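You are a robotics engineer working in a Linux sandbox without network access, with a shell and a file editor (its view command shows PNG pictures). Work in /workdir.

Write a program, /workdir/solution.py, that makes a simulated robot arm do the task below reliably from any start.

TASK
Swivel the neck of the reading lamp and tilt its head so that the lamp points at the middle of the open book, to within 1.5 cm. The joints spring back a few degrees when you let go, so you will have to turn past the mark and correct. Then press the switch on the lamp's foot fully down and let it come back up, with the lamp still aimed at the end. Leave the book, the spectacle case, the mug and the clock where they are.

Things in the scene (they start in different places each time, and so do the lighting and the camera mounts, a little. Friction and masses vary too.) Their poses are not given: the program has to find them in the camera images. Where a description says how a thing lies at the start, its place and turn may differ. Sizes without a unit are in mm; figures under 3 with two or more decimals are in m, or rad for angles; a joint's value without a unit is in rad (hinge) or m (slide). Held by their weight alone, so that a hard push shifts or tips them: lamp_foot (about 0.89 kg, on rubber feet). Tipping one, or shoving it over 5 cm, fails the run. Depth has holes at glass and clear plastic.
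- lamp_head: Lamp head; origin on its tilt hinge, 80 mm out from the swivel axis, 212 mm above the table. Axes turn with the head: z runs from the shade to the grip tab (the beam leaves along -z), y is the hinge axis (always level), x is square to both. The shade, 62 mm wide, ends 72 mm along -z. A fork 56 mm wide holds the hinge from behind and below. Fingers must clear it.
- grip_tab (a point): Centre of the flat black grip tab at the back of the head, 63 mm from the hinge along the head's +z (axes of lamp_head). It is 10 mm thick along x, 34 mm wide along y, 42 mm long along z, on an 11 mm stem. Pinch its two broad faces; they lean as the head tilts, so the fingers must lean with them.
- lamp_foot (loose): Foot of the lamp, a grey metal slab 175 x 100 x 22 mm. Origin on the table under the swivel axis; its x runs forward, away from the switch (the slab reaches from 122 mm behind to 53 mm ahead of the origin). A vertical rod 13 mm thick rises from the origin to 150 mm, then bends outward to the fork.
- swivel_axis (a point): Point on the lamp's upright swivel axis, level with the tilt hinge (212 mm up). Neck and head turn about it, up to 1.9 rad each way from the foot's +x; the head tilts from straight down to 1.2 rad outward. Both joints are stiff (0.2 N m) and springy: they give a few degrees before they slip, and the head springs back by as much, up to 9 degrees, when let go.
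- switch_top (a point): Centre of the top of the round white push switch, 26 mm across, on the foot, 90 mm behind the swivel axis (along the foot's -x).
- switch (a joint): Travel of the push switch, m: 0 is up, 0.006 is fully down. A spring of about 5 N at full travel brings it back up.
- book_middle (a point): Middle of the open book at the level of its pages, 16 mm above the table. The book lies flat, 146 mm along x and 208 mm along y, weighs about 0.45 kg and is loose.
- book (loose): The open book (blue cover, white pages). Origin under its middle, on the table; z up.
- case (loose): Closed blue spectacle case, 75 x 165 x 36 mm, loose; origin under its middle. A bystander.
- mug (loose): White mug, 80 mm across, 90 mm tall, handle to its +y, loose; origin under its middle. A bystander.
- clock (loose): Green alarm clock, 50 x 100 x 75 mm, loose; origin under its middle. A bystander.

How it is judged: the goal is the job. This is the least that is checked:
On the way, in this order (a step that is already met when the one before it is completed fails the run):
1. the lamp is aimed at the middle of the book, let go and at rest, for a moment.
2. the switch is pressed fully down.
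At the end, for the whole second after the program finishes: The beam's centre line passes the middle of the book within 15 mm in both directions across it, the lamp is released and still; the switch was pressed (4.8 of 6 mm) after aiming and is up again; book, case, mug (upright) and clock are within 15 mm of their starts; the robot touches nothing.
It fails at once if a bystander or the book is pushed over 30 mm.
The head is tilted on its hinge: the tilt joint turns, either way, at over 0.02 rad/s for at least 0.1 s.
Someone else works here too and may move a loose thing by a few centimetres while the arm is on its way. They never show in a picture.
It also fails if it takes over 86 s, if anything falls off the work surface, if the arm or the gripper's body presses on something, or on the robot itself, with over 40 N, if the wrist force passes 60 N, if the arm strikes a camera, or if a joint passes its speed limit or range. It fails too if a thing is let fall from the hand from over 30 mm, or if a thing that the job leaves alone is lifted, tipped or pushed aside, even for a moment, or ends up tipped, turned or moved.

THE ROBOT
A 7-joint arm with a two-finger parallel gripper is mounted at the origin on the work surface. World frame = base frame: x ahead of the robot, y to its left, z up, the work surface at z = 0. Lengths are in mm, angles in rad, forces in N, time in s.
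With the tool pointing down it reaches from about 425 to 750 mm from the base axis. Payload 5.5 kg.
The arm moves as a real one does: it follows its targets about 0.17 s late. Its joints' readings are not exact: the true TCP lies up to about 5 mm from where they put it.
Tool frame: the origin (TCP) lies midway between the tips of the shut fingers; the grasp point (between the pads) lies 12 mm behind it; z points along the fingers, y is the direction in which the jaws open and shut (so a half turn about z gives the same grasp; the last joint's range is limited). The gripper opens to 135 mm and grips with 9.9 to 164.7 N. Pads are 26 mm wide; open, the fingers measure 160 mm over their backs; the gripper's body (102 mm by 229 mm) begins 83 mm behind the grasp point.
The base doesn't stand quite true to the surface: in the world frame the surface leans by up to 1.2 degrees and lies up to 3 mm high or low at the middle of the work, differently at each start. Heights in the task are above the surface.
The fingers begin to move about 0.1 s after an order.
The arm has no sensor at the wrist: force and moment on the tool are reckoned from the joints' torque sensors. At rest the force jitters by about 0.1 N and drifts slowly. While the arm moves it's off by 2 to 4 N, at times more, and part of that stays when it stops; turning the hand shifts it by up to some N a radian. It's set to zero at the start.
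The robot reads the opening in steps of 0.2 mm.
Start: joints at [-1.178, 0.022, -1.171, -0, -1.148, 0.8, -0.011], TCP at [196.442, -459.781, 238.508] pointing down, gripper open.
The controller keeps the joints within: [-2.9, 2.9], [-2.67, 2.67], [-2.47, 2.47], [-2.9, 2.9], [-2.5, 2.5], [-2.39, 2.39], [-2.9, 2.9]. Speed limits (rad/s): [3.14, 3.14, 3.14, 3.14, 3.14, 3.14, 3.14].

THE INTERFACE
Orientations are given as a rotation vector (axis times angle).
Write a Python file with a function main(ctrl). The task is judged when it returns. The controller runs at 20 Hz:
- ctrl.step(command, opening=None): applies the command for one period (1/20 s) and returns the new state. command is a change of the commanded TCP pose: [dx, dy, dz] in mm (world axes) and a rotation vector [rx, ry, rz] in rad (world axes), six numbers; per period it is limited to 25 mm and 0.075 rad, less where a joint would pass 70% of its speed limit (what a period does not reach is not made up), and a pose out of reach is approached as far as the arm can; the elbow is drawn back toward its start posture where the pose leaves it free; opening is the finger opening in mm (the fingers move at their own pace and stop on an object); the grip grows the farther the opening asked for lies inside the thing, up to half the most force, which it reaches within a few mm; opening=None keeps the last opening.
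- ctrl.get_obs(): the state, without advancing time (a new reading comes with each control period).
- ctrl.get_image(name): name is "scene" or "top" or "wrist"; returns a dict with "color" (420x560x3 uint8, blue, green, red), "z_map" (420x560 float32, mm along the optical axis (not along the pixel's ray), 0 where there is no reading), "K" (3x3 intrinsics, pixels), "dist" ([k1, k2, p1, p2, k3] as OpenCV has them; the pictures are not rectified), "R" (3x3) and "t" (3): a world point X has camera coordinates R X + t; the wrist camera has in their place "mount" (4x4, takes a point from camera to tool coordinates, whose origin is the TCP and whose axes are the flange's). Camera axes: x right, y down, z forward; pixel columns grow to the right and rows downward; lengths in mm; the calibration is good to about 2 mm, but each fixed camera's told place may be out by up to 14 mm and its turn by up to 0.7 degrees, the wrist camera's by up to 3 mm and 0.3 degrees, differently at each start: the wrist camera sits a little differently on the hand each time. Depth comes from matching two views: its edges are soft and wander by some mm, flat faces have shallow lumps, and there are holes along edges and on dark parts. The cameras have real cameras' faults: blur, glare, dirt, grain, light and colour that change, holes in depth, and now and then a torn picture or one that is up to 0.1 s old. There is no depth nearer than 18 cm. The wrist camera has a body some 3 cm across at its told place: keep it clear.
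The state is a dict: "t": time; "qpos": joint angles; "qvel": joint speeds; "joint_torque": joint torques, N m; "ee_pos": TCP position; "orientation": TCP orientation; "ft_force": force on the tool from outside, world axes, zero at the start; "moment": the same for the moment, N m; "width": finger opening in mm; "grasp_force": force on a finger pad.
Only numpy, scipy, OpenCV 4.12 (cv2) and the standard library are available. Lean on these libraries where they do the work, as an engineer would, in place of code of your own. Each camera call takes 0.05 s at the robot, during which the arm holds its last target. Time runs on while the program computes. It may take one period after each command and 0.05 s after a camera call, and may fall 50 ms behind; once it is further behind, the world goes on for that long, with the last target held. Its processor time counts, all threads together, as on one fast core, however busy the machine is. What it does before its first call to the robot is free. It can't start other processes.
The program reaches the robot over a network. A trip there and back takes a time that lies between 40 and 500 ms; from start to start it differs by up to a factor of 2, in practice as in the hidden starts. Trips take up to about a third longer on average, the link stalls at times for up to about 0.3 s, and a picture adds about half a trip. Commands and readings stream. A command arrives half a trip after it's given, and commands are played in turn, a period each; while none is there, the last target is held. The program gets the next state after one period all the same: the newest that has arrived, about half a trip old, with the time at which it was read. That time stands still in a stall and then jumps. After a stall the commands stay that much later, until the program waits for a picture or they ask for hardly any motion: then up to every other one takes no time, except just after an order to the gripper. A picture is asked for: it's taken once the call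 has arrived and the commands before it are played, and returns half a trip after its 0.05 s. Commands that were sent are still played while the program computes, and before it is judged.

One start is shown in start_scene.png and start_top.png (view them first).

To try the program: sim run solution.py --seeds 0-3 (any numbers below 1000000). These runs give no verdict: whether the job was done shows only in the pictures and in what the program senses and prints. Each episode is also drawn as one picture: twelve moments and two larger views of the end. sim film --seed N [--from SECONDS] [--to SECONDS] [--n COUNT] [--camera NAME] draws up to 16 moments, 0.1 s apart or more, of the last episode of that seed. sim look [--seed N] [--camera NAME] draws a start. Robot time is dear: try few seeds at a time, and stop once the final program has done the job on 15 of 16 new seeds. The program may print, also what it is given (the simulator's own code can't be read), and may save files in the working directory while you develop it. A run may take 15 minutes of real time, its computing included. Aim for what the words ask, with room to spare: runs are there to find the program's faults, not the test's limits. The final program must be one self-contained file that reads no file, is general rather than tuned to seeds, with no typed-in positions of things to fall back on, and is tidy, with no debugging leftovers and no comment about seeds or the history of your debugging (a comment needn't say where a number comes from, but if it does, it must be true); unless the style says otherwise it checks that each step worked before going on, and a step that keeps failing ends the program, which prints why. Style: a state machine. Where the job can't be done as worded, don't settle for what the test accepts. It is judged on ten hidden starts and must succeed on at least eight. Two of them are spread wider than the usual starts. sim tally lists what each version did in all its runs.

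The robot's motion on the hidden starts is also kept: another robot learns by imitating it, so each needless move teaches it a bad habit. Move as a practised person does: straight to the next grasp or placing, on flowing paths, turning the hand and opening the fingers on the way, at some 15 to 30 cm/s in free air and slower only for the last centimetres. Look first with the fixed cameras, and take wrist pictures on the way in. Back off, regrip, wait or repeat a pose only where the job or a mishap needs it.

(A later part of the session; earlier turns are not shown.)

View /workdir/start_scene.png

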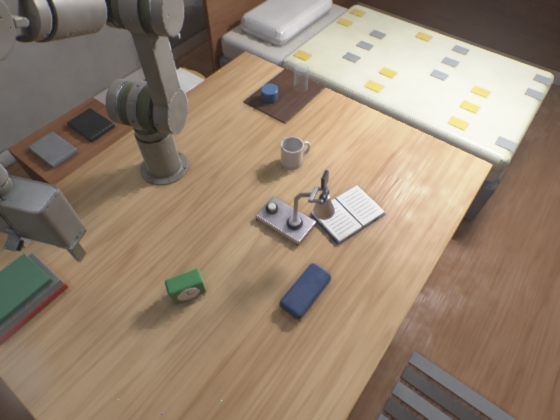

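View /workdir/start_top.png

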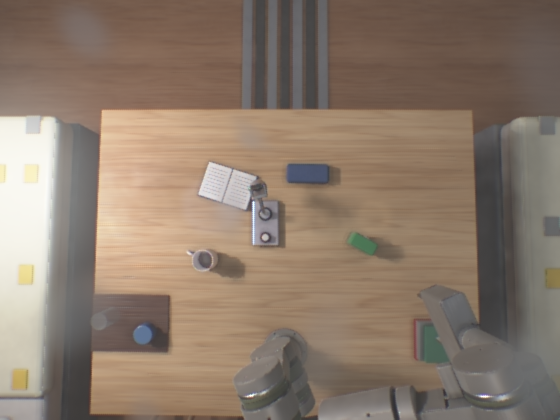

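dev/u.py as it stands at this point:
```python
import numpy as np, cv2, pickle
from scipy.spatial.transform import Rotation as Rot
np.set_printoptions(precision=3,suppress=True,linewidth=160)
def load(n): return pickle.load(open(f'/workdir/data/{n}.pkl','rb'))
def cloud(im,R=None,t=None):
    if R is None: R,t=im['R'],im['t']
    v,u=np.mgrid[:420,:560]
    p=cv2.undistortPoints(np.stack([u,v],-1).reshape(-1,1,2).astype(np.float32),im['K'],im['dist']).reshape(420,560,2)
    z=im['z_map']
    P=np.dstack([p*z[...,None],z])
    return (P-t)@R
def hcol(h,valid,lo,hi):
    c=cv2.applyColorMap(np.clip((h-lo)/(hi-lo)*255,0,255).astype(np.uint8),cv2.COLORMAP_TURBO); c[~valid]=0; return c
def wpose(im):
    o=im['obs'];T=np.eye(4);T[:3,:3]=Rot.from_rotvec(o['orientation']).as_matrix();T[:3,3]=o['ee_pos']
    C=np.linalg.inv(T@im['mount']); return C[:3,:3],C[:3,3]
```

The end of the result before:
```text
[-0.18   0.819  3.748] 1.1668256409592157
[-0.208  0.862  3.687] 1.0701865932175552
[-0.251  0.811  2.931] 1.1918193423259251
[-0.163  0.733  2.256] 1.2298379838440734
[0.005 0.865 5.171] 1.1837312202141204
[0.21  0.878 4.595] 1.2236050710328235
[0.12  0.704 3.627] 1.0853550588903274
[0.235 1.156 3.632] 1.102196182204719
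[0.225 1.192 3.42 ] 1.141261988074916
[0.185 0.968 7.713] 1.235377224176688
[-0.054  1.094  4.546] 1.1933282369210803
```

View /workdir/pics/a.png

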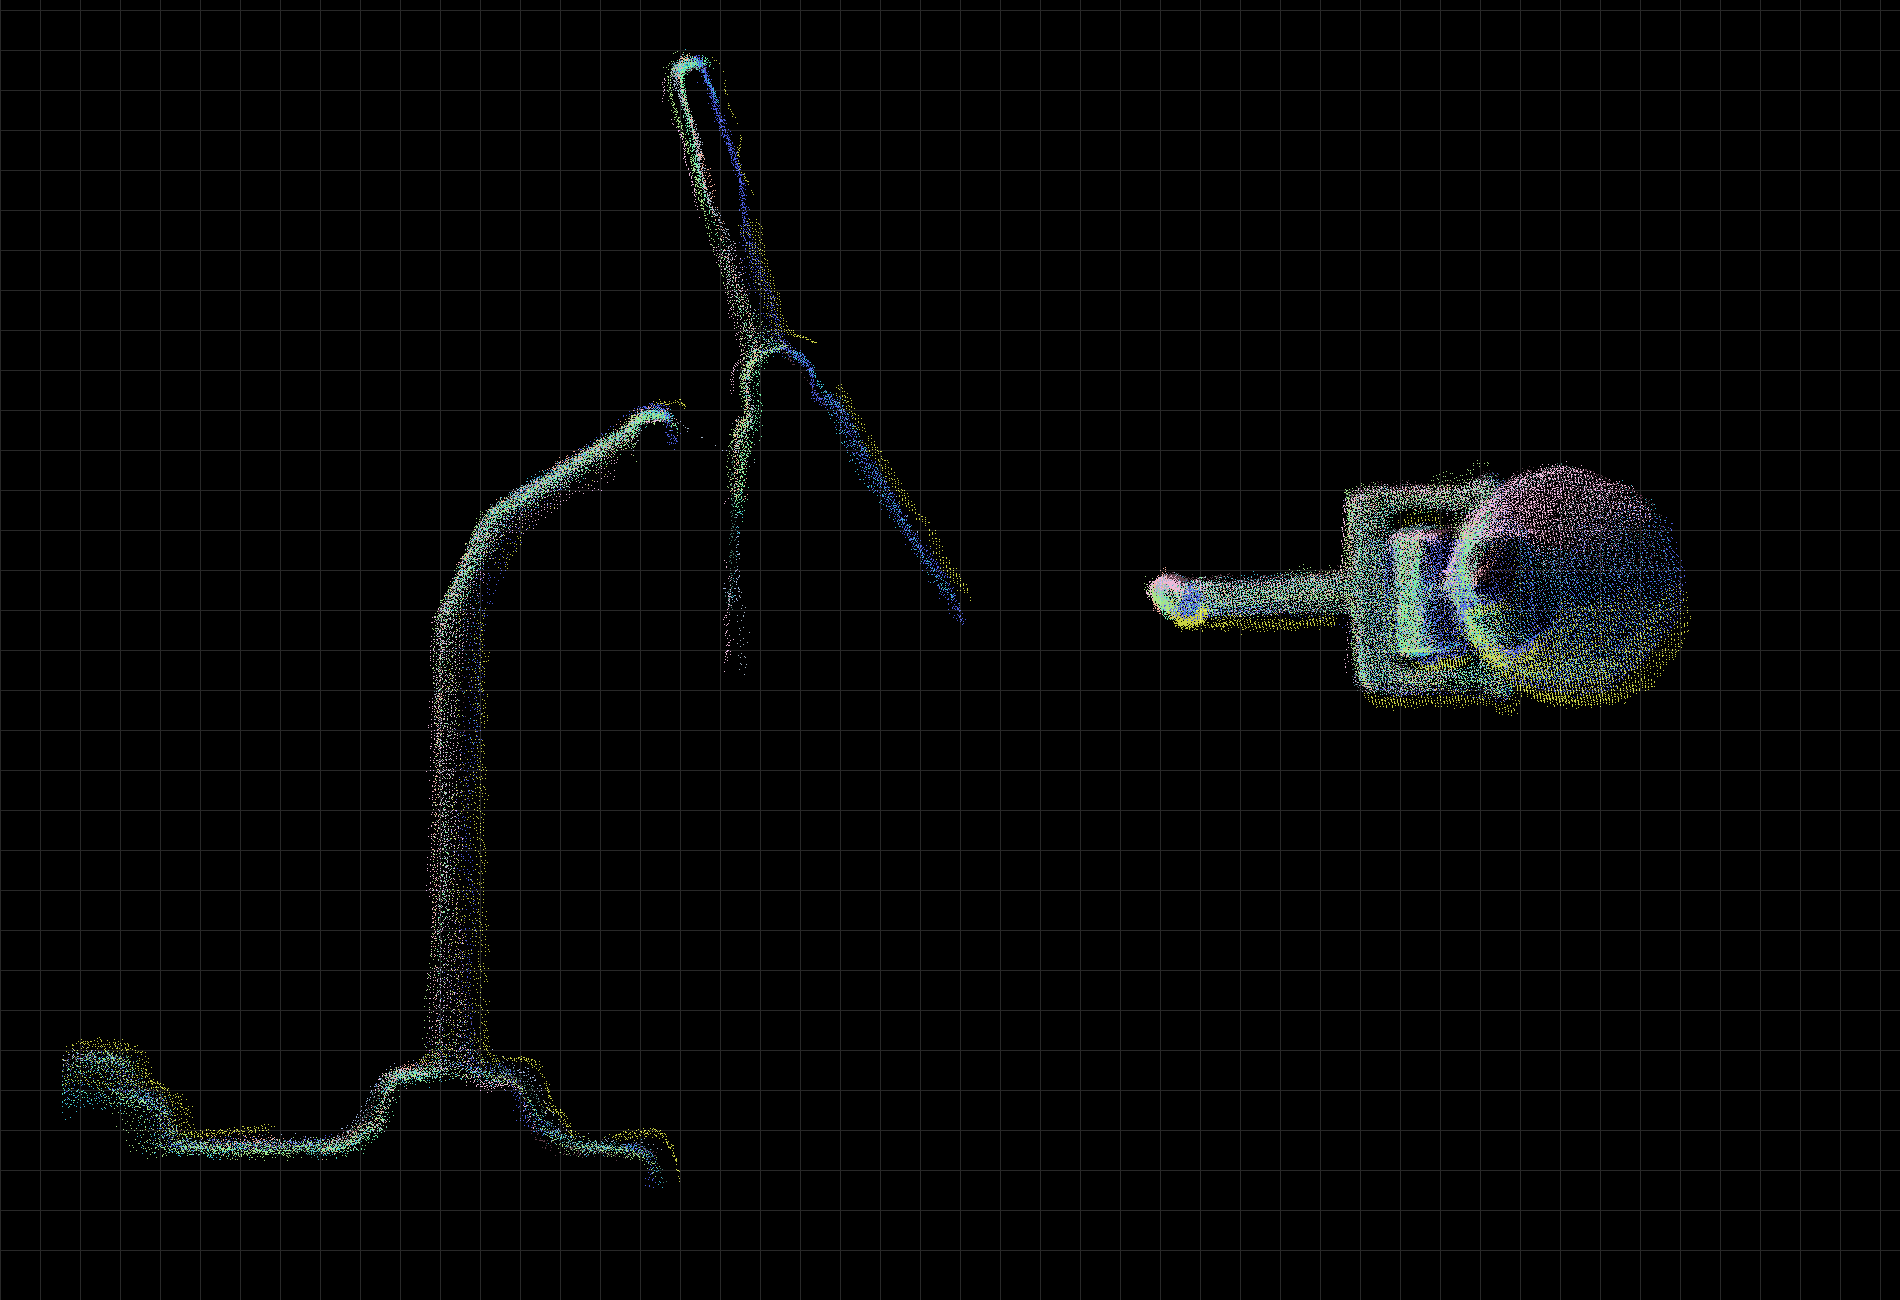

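```bash
cd /workdir/dev; ls . ../data; cat > v3.py <<'E'
from u import *
d=load('mv0')
z=lambda a,x,y,w,h,f:cv2.resize(a[y:y+h,x:x+w],None,fx=f,fy=f,interpolation=cv2.INTER_CUBIC)
r1=np.hstack([z(d[2]['color'],180,220,240,130,4),z(d[8]['color'],200,220,240,130,4)])
r2=np.hstack([z(d[11]['color'],80,35,240,180,4),z(d[7]['color'],220,30,240,180,4)])
r3=np.hstack([z(load(f'f{i}')['wrist']['color'],80,180,480,180,1) for i in range(4)])
r4=np.hstack([z(load(f'f{i}')['wrist']['color'],80,180,480,180,1) for i in range(4,8)])
r5=np.hstack([z(load(f'f{i}')['wrist']['color'],80,180,480,180,1) for i in range(8,12)])
cv2.imwrite('../pics/a.png',np.vstack([r1,r2,r3,r4,r5]))
E
python3 v3.py
```

View /workdir/pics/a.png

```text
.:
cap0.py
cap1.py
m1.py
o.txt
u.py
v1.py
v2.py

../data:
f0.pkl
f1.pkl
f10.pkl
f11.pkl
f2.pkl
f3.pkl
f4.pkl
f5.pkl
f6.pkl
f7.pkl
f8.pkl
f9.pkl
mv0.pkl
pts.pkl
```

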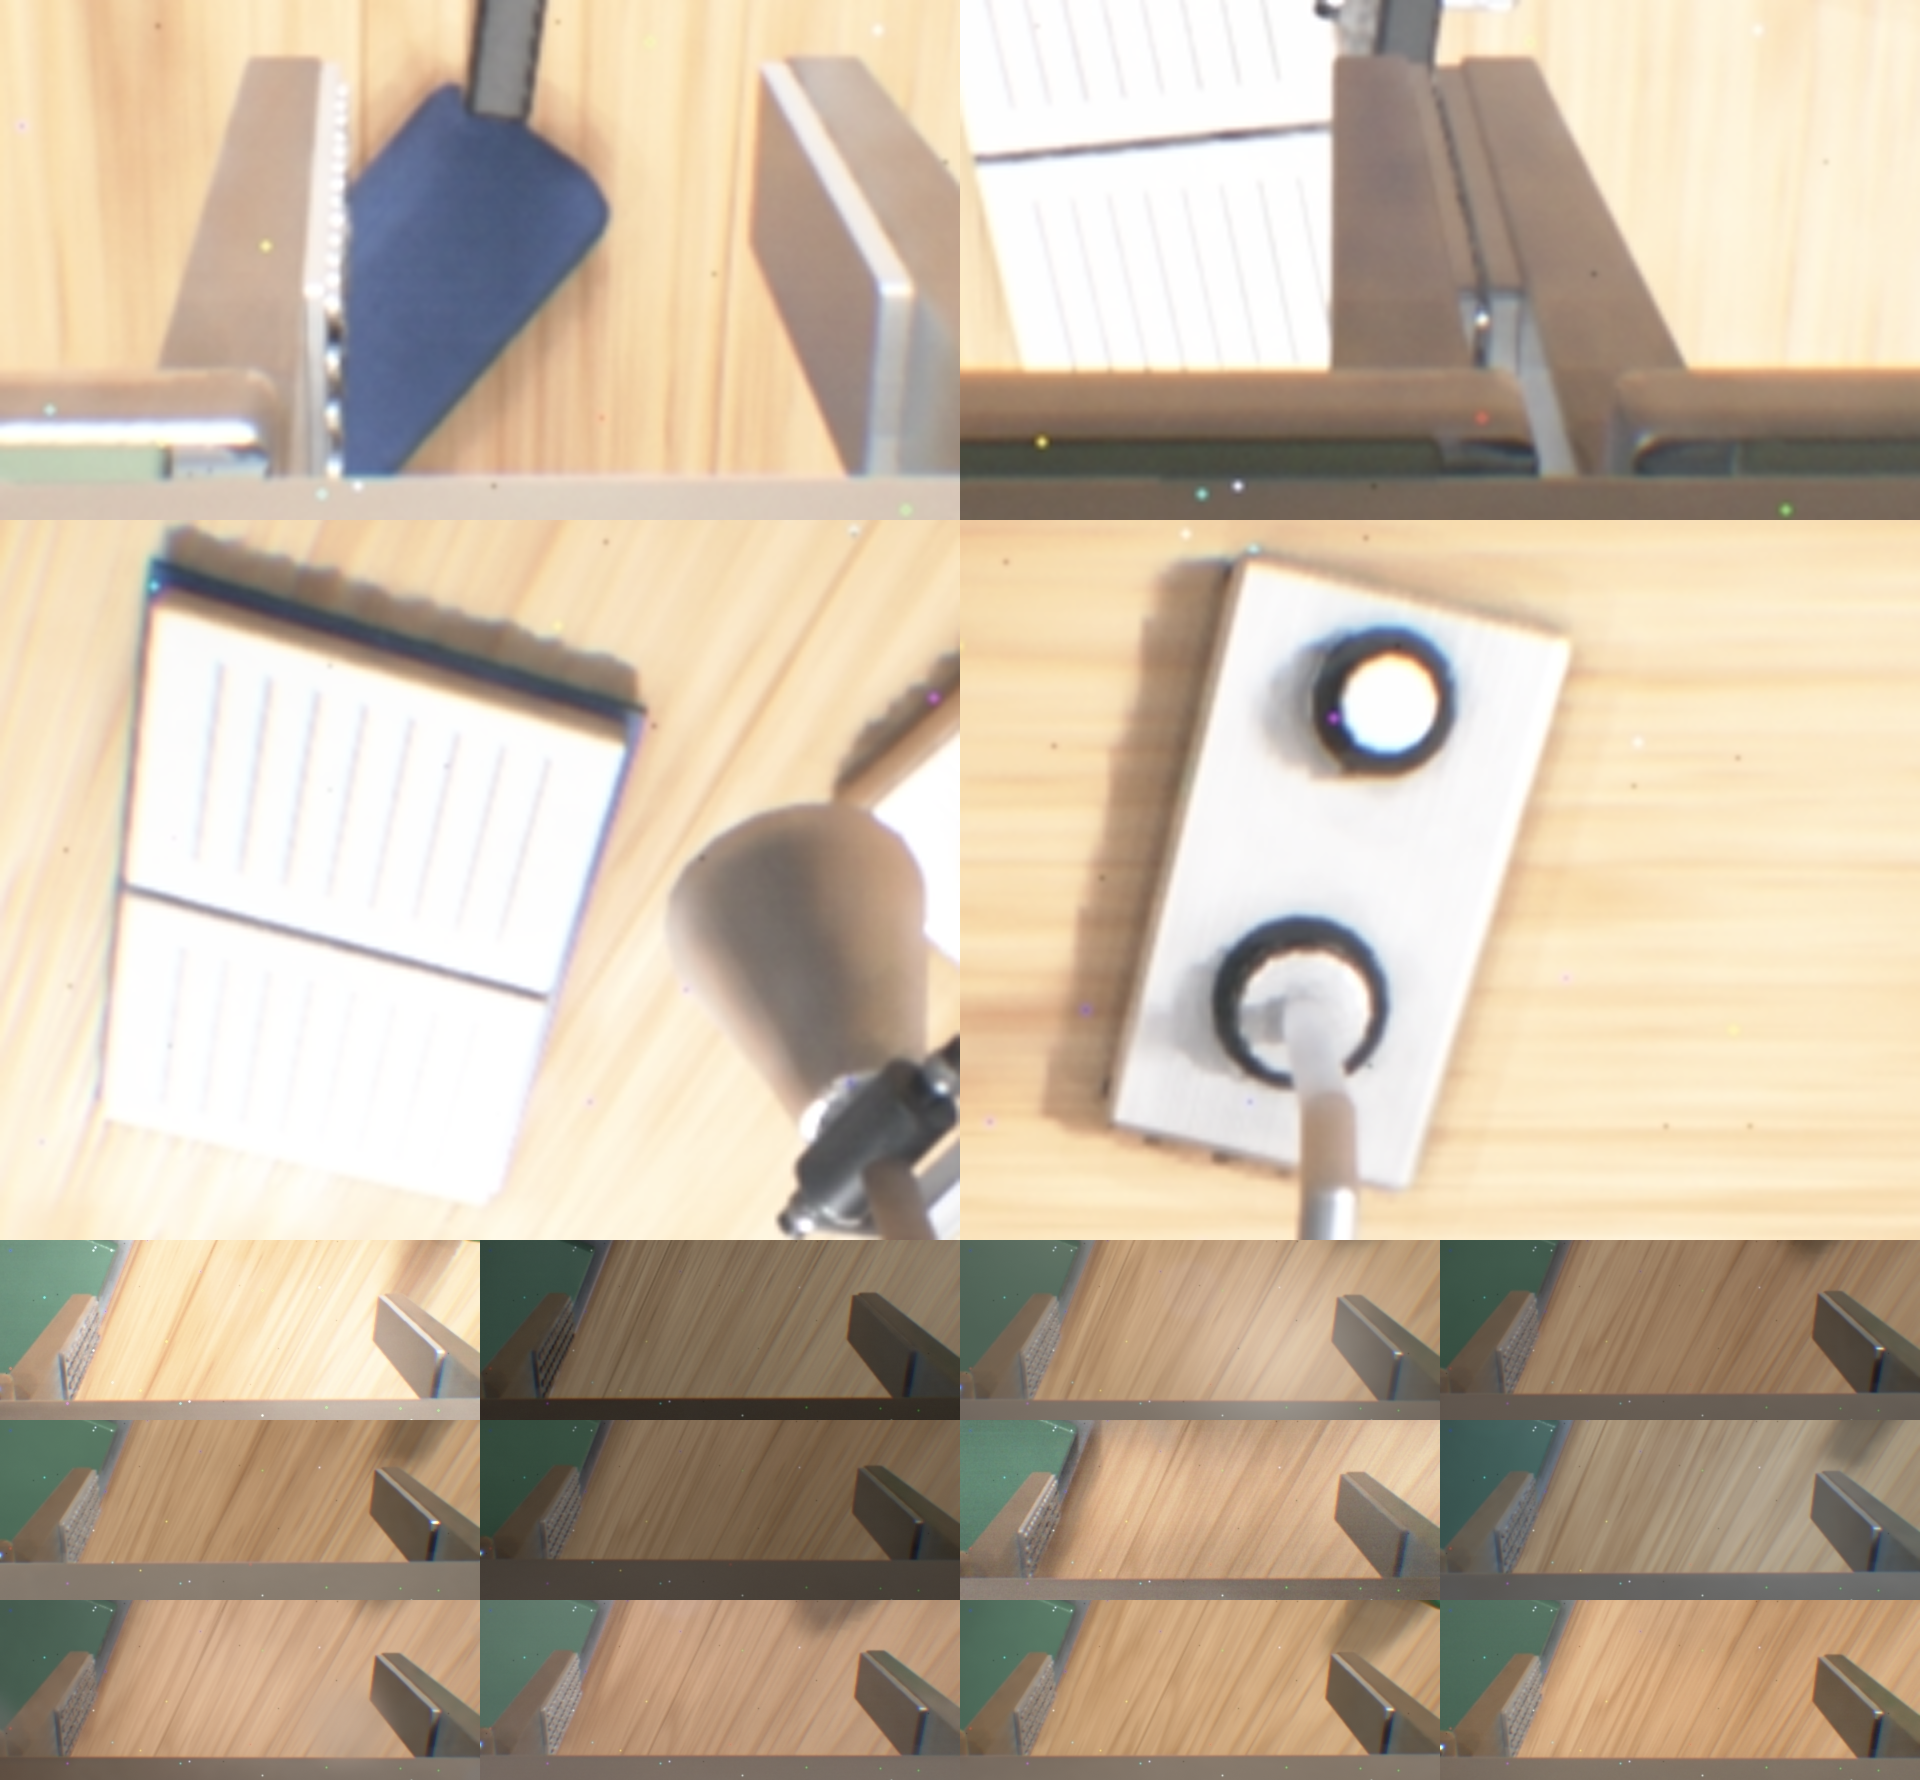

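```bash
cd /workdir/dev; cat > core.py <<'E'
import cv2
import numpy as np
from scipy.optimize import least_squares
from scipy.spatial.transform import Rotation

def unit(v):
    return v / np.linalg.norm(v, axis=-1, keepdims=True)

def pose(xyz=(0, 0, 0), rotvec=(0, 0, 0)):
    T = np.eye(4)
    T[:3, :3] = cv2.Rodrigues(np.array(rotvec, float))[0]
    T[:3, 3] = xyz
    return T

def carry(T, points):
    return np.asarray(points) @ T[:3, :3].T + T[:3, 3]

inv = np.linalg.inv

def box(xs, ys, zs, ys_top=None):
    return [np.array([(xs[0], y[0], z), (xs[1], y[0], z), (xs[1], y[1], z), (xs[0], y[1], z)], float)
            for y, z in zip((ys, ys_top or ys), zs)]

def tube(a, b, radius, end_radius=None, sides=16):
    axis = unit(np.subtract(b, a, dtype=float))
    u = unit(np.cross(axis, (1, 0, 0) if abs(axis[1]) > 0.9 else (0, 1, 0)))
    angles = np.linspace(0, 2 * np.pi, sides, endpoint=False)[:, None]
    ring = np.cos(angles) * u + np.sin(angles) * np.cross(axis, u)
    return [a + radius * ring, b + (end_radius or radius) * ring]

class Part:
    def __init__(self, *prisms, pitch=3.0):
        planes, edges, self.first = [], [], []
        for low, high in prisms:
            n = len(low)
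            sides = unit(np.cross(np.roll(low, -1, 0) - low, high - low))
            up = unit(np.cross(low[1] - low[0], low[2] - low[1]))
            self.first.append(len(planes))
            planes += [np.r_[m, -m @ p] for m, p in zip([*sides, -up, up], [*low, low[0], high[0]])]
            for i in range(n):
                j = (i + 1) % n
                for a, b, other, sharp in ((low[i], low[j], -up, True), (high[i], high[j], up, True),
                                           (low[i], high[i], sides[i - 1], n == 4)):
                    count = int(np.linalg.norm(b - a) / pitch + 0.99)
                    edges += [np.r_[a + (b - a) * (k + 0.5) / count, unit(b - a), sides[i], other, sharp]
                              for k in range(count)]
        self.planes = np.array(planes, np.float32)
        self.owner = np.searchsorted(self.first, np.arange(len(planes)), "right") - 1
        self.spots, self.tangents, self.left, self.right, sharp = np.split(np.array(edges), [3, 6, 9, 12], 1)
        self.sharp = sharp[:, 0] > 0

    def levels(self, points):
        return np.float32(points) @ self.planes[:, :3].T + self.planes[:, 3]

    def nearest(self, points):
        levels = self.levels(points)
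        gaps = np.maximum.reduceat(levels, self.first, 1)
        face = np.where(self.owner == gaps.argmin(1)[:, None], levels, -np.inf).argmax(1)
        return gaps.min(1), self.planes[face, :3]

    def hides(self, eye, points, grow=-0.3):
        start = self.levels(eye[None]) - grow
        drop = start - (self.levels(points) - grow)
        share = start / np.where(drop == 0, -1e-6, drop)
        enter = np.maximum.reduceat(np.where(drop > 0, share, 0), self.first, 1)
        leave = np.minimum.reduceat(np.where(drop > 0, 1, share), self.first, 1)
        return (enter < np.minimum(leave, 1)).any(1)

    def outline(self, eye):
        left, right = (np.einsum("ij,ij->i", eye - self.spots, n) > 0 for n in (self.left, self.right))
        keep = (left != right) | (left & self.sharp)
        return self.spots[keep], self.tangents[keep]
E
cat > b1.py <<'E'
from u import *
from core import *
import sys,json
S=dict(ringr=25,ringz=30,colr=17,colz=40,swr=20,swz=36,btnz=44,k1x=12,k1z=178,k2x=48,k2z=199,barx=6,barz=6,bary=28,barrot=0.,army=23,armr=4.5,hubr=10,huby=17,pinr=4,piny=31,sh0z=-10,sh0r=13,sh1r=31,rodr=6.5,tabx=5,taby=17,stem=5.5,
 pgx=70,pgy=101,covz=4,spine=1.5,slabz=22)
if len(sys.argv)>1: S.update(json.load(open('S.json')))
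def model(S):
    g=type('S',(),S)
    foot=Part(box((-122,53),(-50,50),(2,g.slabz)),tube((0,0,22),(0,0,g.ringz),g.ringr,sides=32),tube((0,0,22),(0,0,g.colz),g.colr,sides=24),
       tube((-90,0,22),(-90,0,g.swz),g.swr,sides=32),tube((-90,0,22),(-90,0,g.btnz),13,sides=24),pitch=6)
    k1=(g.k1x,0,g.k1z);k2=(g.k2x,0,g.k2z)
    neck=Part(tube((0,0,30),(0,0,150),6.5),tube((0,0,150),k1,g.rodr),tube(k1,k2,g.rodr),
       [carry(pose(k2,(0,g.barrot/20,0)),r) for r in box((-g.barx,g.barx),(-g.bary,g.bary),(-g.barz,g.barz))],
       *[tube((g.k2x,s*g.army,g.k2z),(80,s*g.army,212),g.armr) for s in(-1,1)],tube((80,-g.piny,212),(80,g.piny,212),g.pinr,sides=8))
    head=Part(box((-g.tabx,g.tabx),(-g.taby,g.taby),(42,84)),tube((0,0,0),(0,0,42),g.stem),tube((0,-g.huby,0),(0,g.huby,0),g.hubr),tube((0,0,-72),(0,0,g.sh0z),g.sh1r,g.sh0r,sides=40))
    book=Part(box((-73,73),(-104,104),(0,g.covz)),box((-g.pgx,g.pgx),(g.spine,g.pgy),(1,16)),box((-g.pgx,g.pgx),(-g.pgy,-g.spine),(1,16)),pitch=5)
    return foot,neck,head,book
def hand(w):
    h=w/2
    return Part(box((-51,51),(-115,115),(-150,-95)),box((-13,13),(h,h+22),(-95,0),(h,h+12)),box((-13,13),(-h-22,-h),(-95,0),(-h-12,-h)),box((-20,20),(-h-60,h+60),(-95,-62)))
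def place(x,T):
    B=T@pose((0,0,x[5]))
    neck=B@pose((x[0],x[1],0),(0,0,x[3]))
    return [B@pose((x[0],x[1],0),(0,0,x[2])),neck,neck@pose((80,0,212),(0,-x[4],0)),B@pose((x[6],x[7],0),(0,0,x[8]))]
class V:
    def __init__(s,im):
        s.im=im;o=im['obs'];s.tool=pose(o['ee_pos'],o['orientation']);s.K=im['K'];s.cam=s.tool@im['mount']
        s.col=cv2.GaussianBlur(cv2.medianBlur(im['color'],3).astype(np.float32),(0,0),0.6);s.hand=hand(o['width'])
    def proj(s,P):
        Q=carry(inv(s.cam),P)@s.K.T;return Q[:,:2]/Q[:,2:]
def edges(v,parts,poses,gate):
    out=[];eye=v.cam[:3,3]
    for part,T in zip(parts,poses):
        e=carry(inv(T),eye)
        l,r=(np.einsum("ij,ij->i",e-part.spots,n)>0 for n in(part.left,part.right))
        idx=np.nonzero((l!=r)|(l&part.sharp))[0];P=carry(T,part.spots[idx])
        hid=v.hand.hides(carry(inv(v.tool),eye),carry(inv(v.tool),P),3)
        for q,U in zip(parts,poses): hid|=q.hides(carry(inv(U),eye),carry(inv(U),P))
        uv=v.proj(P);ok=~hid&(uv>6).all(1)&(uv<[554,414]).all(1);idx=idx[ok];uv=uv[ok]
        if not len(idx): out.append((idx,uv,uv,uv));continue
        t=unit(v.proj(carry(T,part.spots[idx]+part.tangents[idx]))-uv);n=t[:,::-1]*[1,-1]
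        o=np.arange(-gate-1,gate+1.01,.25)
        prof=0
        for k in(-1,0,1):
            g=np.float32(uv[:,None]+o[:,None]*n[:,None]+k*t[:,None]);prof=prof+cv2.remap(v.col,g,None,cv2.INTER_CUBIC)/3
        gr=np.linalg.norm(prof[:,4:]-prof[:,:-4],axis=2);o=o[2:-2]
        pk=np.zeros_like(gr);pk[:,1:-1]=gr[:,1:-1]*((gr[:,1:-1]>=gr[:,2:])&(gr[:,1:-1]>gr[:,:-2]))
        b=(np.sqrt(pk)*np.exp(-(o/gate)**2)).argmax(1);ok=pk[np.arange(len(b)),b]>8
        out.append((idx[ok],(uv+o[b][:,None]*n)[ok],n[ok],uv[ok]))
    return out
if __name__=='__main__':
  views=[V(i) for i in load('mv0')[1:]]
  x=np.array([509.5,-23,-.2,-.13,.28,0,0,0,0.]);
  P=cloud(views[10].im,*wpose(views[10].im));x[6:8]=P[141,164,:2];x[8]=.17;print(x)
  keys=list(S);g=np.r_[x,0.0165,0,3.5,np.zeros(6),np.zeros(6*len(views))]
  if len(sys.argv)>1: g=np.load('g.npy')
  def setup(g):
    for i,v in enumerate(views):
        d=g[18+6*i:24+6*i];v.cam=v.tool@pose(d[:3],d[3:])@v.im['mount']@pose(g[12:15],g[15:18])
    return place(g[:9],pose((550,0,g[11]),(g[9],g[10],0))@pose((-550,0,0)))
  def res(g,parts,M):
    poses=setup(g)
    return np.concatenate([((v.proj(carry(T,p.spots[i]))-uv)*n).sum(1) for v,m in zip(views,M) for p,T,(i,uv,n,_) in zip(parts,poses,m)])
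  sig=np.r_[[1e3]*5,1e-3,[1e3]*6,[2]*3,[.004]*3,np.tile([1,1,1,.002,.002,.002],len(views))];g0=np.r_[g[:12],np.zeros(len(g)-12)]
  for it,gate in enumerate((8,8,6,5,4,4,3,3,3,2.5,2.5,2,2,2,2)[6*(len(sys.argv)>1):]):
    parts=model(S);poses=setup(g);M=[edges(v,parts,poses,gate) for v in views]
    r=res(g,parts,M);J=[(res(g+1e-6*e,parts,M)-r)/1e-6 for e in np.eye(len(g))]
    ks=keys if gate<6 else []
    J+=[(res(g,model({**S,k:S[k]+1e-6}),M)-r)/1e-6 for k in ks]
    J=np.array(J).T
    s=least_squares(lambda d:np.r_[r+J@d,(g+d[:len(g)]-g0)/sig,d[len(g):]/2],np.zeros(J.shape[1]),jac=lambda d:np.vstack([J,np.diag(np.r_[1/sig,[.5]*len(ks)])]),loss='cauchy',f_scale=gate/4,x_scale='jac',max_nfev=15).x
    g=g+s[:len(g)]
    for k,d in zip(ks,s[len(g):]): S[k]+=d
    print(gate,len(r),np.median(abs(r)))
  print(g[:18],g[18:].reshape(-1,6)*[1,1,1,57,57,57],{k:round(float(v),1) for k,v in S.items()},sep='\n')
  json.dump(S,open('S.json','w'));np.save('g.npy',g)
  parts=model(S);poses=setup(g);ims=[]
  for v in views:
    C=inv(v.cam);P=cloud(v.im,C[:3,:3],C[:3,3]);z=v.im['z_map'];h=carry(inv(poses[0]),P)[...,2];m=(z>0)&(abs(h)<8);H=carry(inv(poses[0]),v.cam[:3,3])[2]
    Q=P[(z>0)&(h>130)];d,_=parts[2].nearest(carry(inv(poses[2]),Q))
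    print('table h',np.median(h[m]).round(2),H.round(),'head',np.median(d[abs(d)<4]).round(2))
    im=cv2.resize(v.im['color'],None,fx=3,fy=3,interpolation=cv2.INTER_CUBIC)
    for i,uv,n,u0 in edges(v,parts,poses,2):
        for p in u0: cv2.circle(im,tuple(np.int32(np.round(p*3+1))),1,(0,0,255),-1)
    ims.append(im)
  c=lambda i,x,y:ims[i][y*3:y*3+800,x*3:x*3+950]
  cv2.imwrite('../pics/a.png',np.vstack([np.hstack([c(1,60,0),c(3,150,50)]),np.hstack([c(9,150,50),c(10,90,35)])]))
E
time python3 b1.py
```

View /workdir/pics/a.png

```text
[509.5   -23.     -0.2    -0.13    0.28    0.    685.268 126.251   0.17 ]
8 8073 1.750000000000006
8 8293 1.0000000000000047
6 8367 0.7500000000000118
5 8345 0.7500000000000019
4 8486 0.5000000000000024
4 8721 0.499999999999999
3 8514 0.49999999999999734
3 8583 0.49999999999999467
3 8537 0.4999999999999931
2.5 8451 0.4999999999999905
2.5 8371 0.4999999999999877
2 8240 0.4999999999999858
2 8129 0.49999999999998623
2 8258 0.4999999999999878
2 8255 0.4999999999999868
[507.451 -20.578  -0.241  -0.103   0.286  -0.    685.041 127.772   0.197   0.017   0.009   3.973  -1.25   -2.826  -5.461  -0.003   0.003  -0.001]
[[ 0.233 -0.966 -0.409 -0.114 -0.005 -0.012]
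 [-0.263 -0.223  1.23  -0.045 -0.019 -0.021]
 [ 0.438  0.729  0.082  0.014 -0.247 -0.032]
 [-3.857  1.792  0.12   0.015  0.83   0.037]
 [ 0.126 -1.124 -0.573  0.009  0.002  0.049]
 [-1.189 -1.83   0.112 -0.304  0.347 -0.012]
 [-0.141  0.205  1.777  0.002  0.193  0.001]
 [ 0.714  0.081 -0.954  0.012 -0.008 -0.047]
 [-0.028 -0.033  0.696 -0.024  0.129  0.024]
 [ 2.447  0.22   3.711 -0.364 -0.738  0.064]
 [-0.233 -1.135 -0.784  0.093 -0.126 -0.053]]
{'ringr': 26.8, 'ringz': 23.0, 'colr': 19.2, 'colz': 36.6, 'swr': 20.5, 'swz': 32.1, 'btnz': 41.3, 'k1x': 10.6, 'k1z': 174.3, 'k2x': 48.7, 'k2z': 198.0, 'barx': 5.5, 'barz': 6.1, 'bary': 25.4, 'barrot': 1.1, 'army': 23.4, 'armr': 4.7, 'hubr': 9.3, 'huby': 15.8, 'pinr': 4.0, 'piny': 30.1, 'sh0z': -5.0, 'sh0r': 12.9, 'sh1r': 31.3, 'rodr': 6.4, 'tabx': 4.9, 'taby': 16.1, 'stem': 5.6, 'pgx': 71.1, 'pgy': 100.7, 'covz': -0.1, 'spine': 2.0, 'slabz': 15.5}
table h 4.26 570.0 head 1.64
table h 3.07 510.0 head 2.41
table h 3.06 467.0 head 2.43
table h -1.51 313.0 head 1.5
table h 5.03 512.0 head 2.2
table h 3.78 450.0 head 2.17
table h 2.08 532.0 head 2.03
table h 4.77 544.0 head 2.84
table h 3.46 478.0 head 2.28
table h 3.3 312.0 head 2.94
table h 4.45 484.0 head 3.27

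real	1m19.967s
user	2m53.951s
sys	0m1.095s
```

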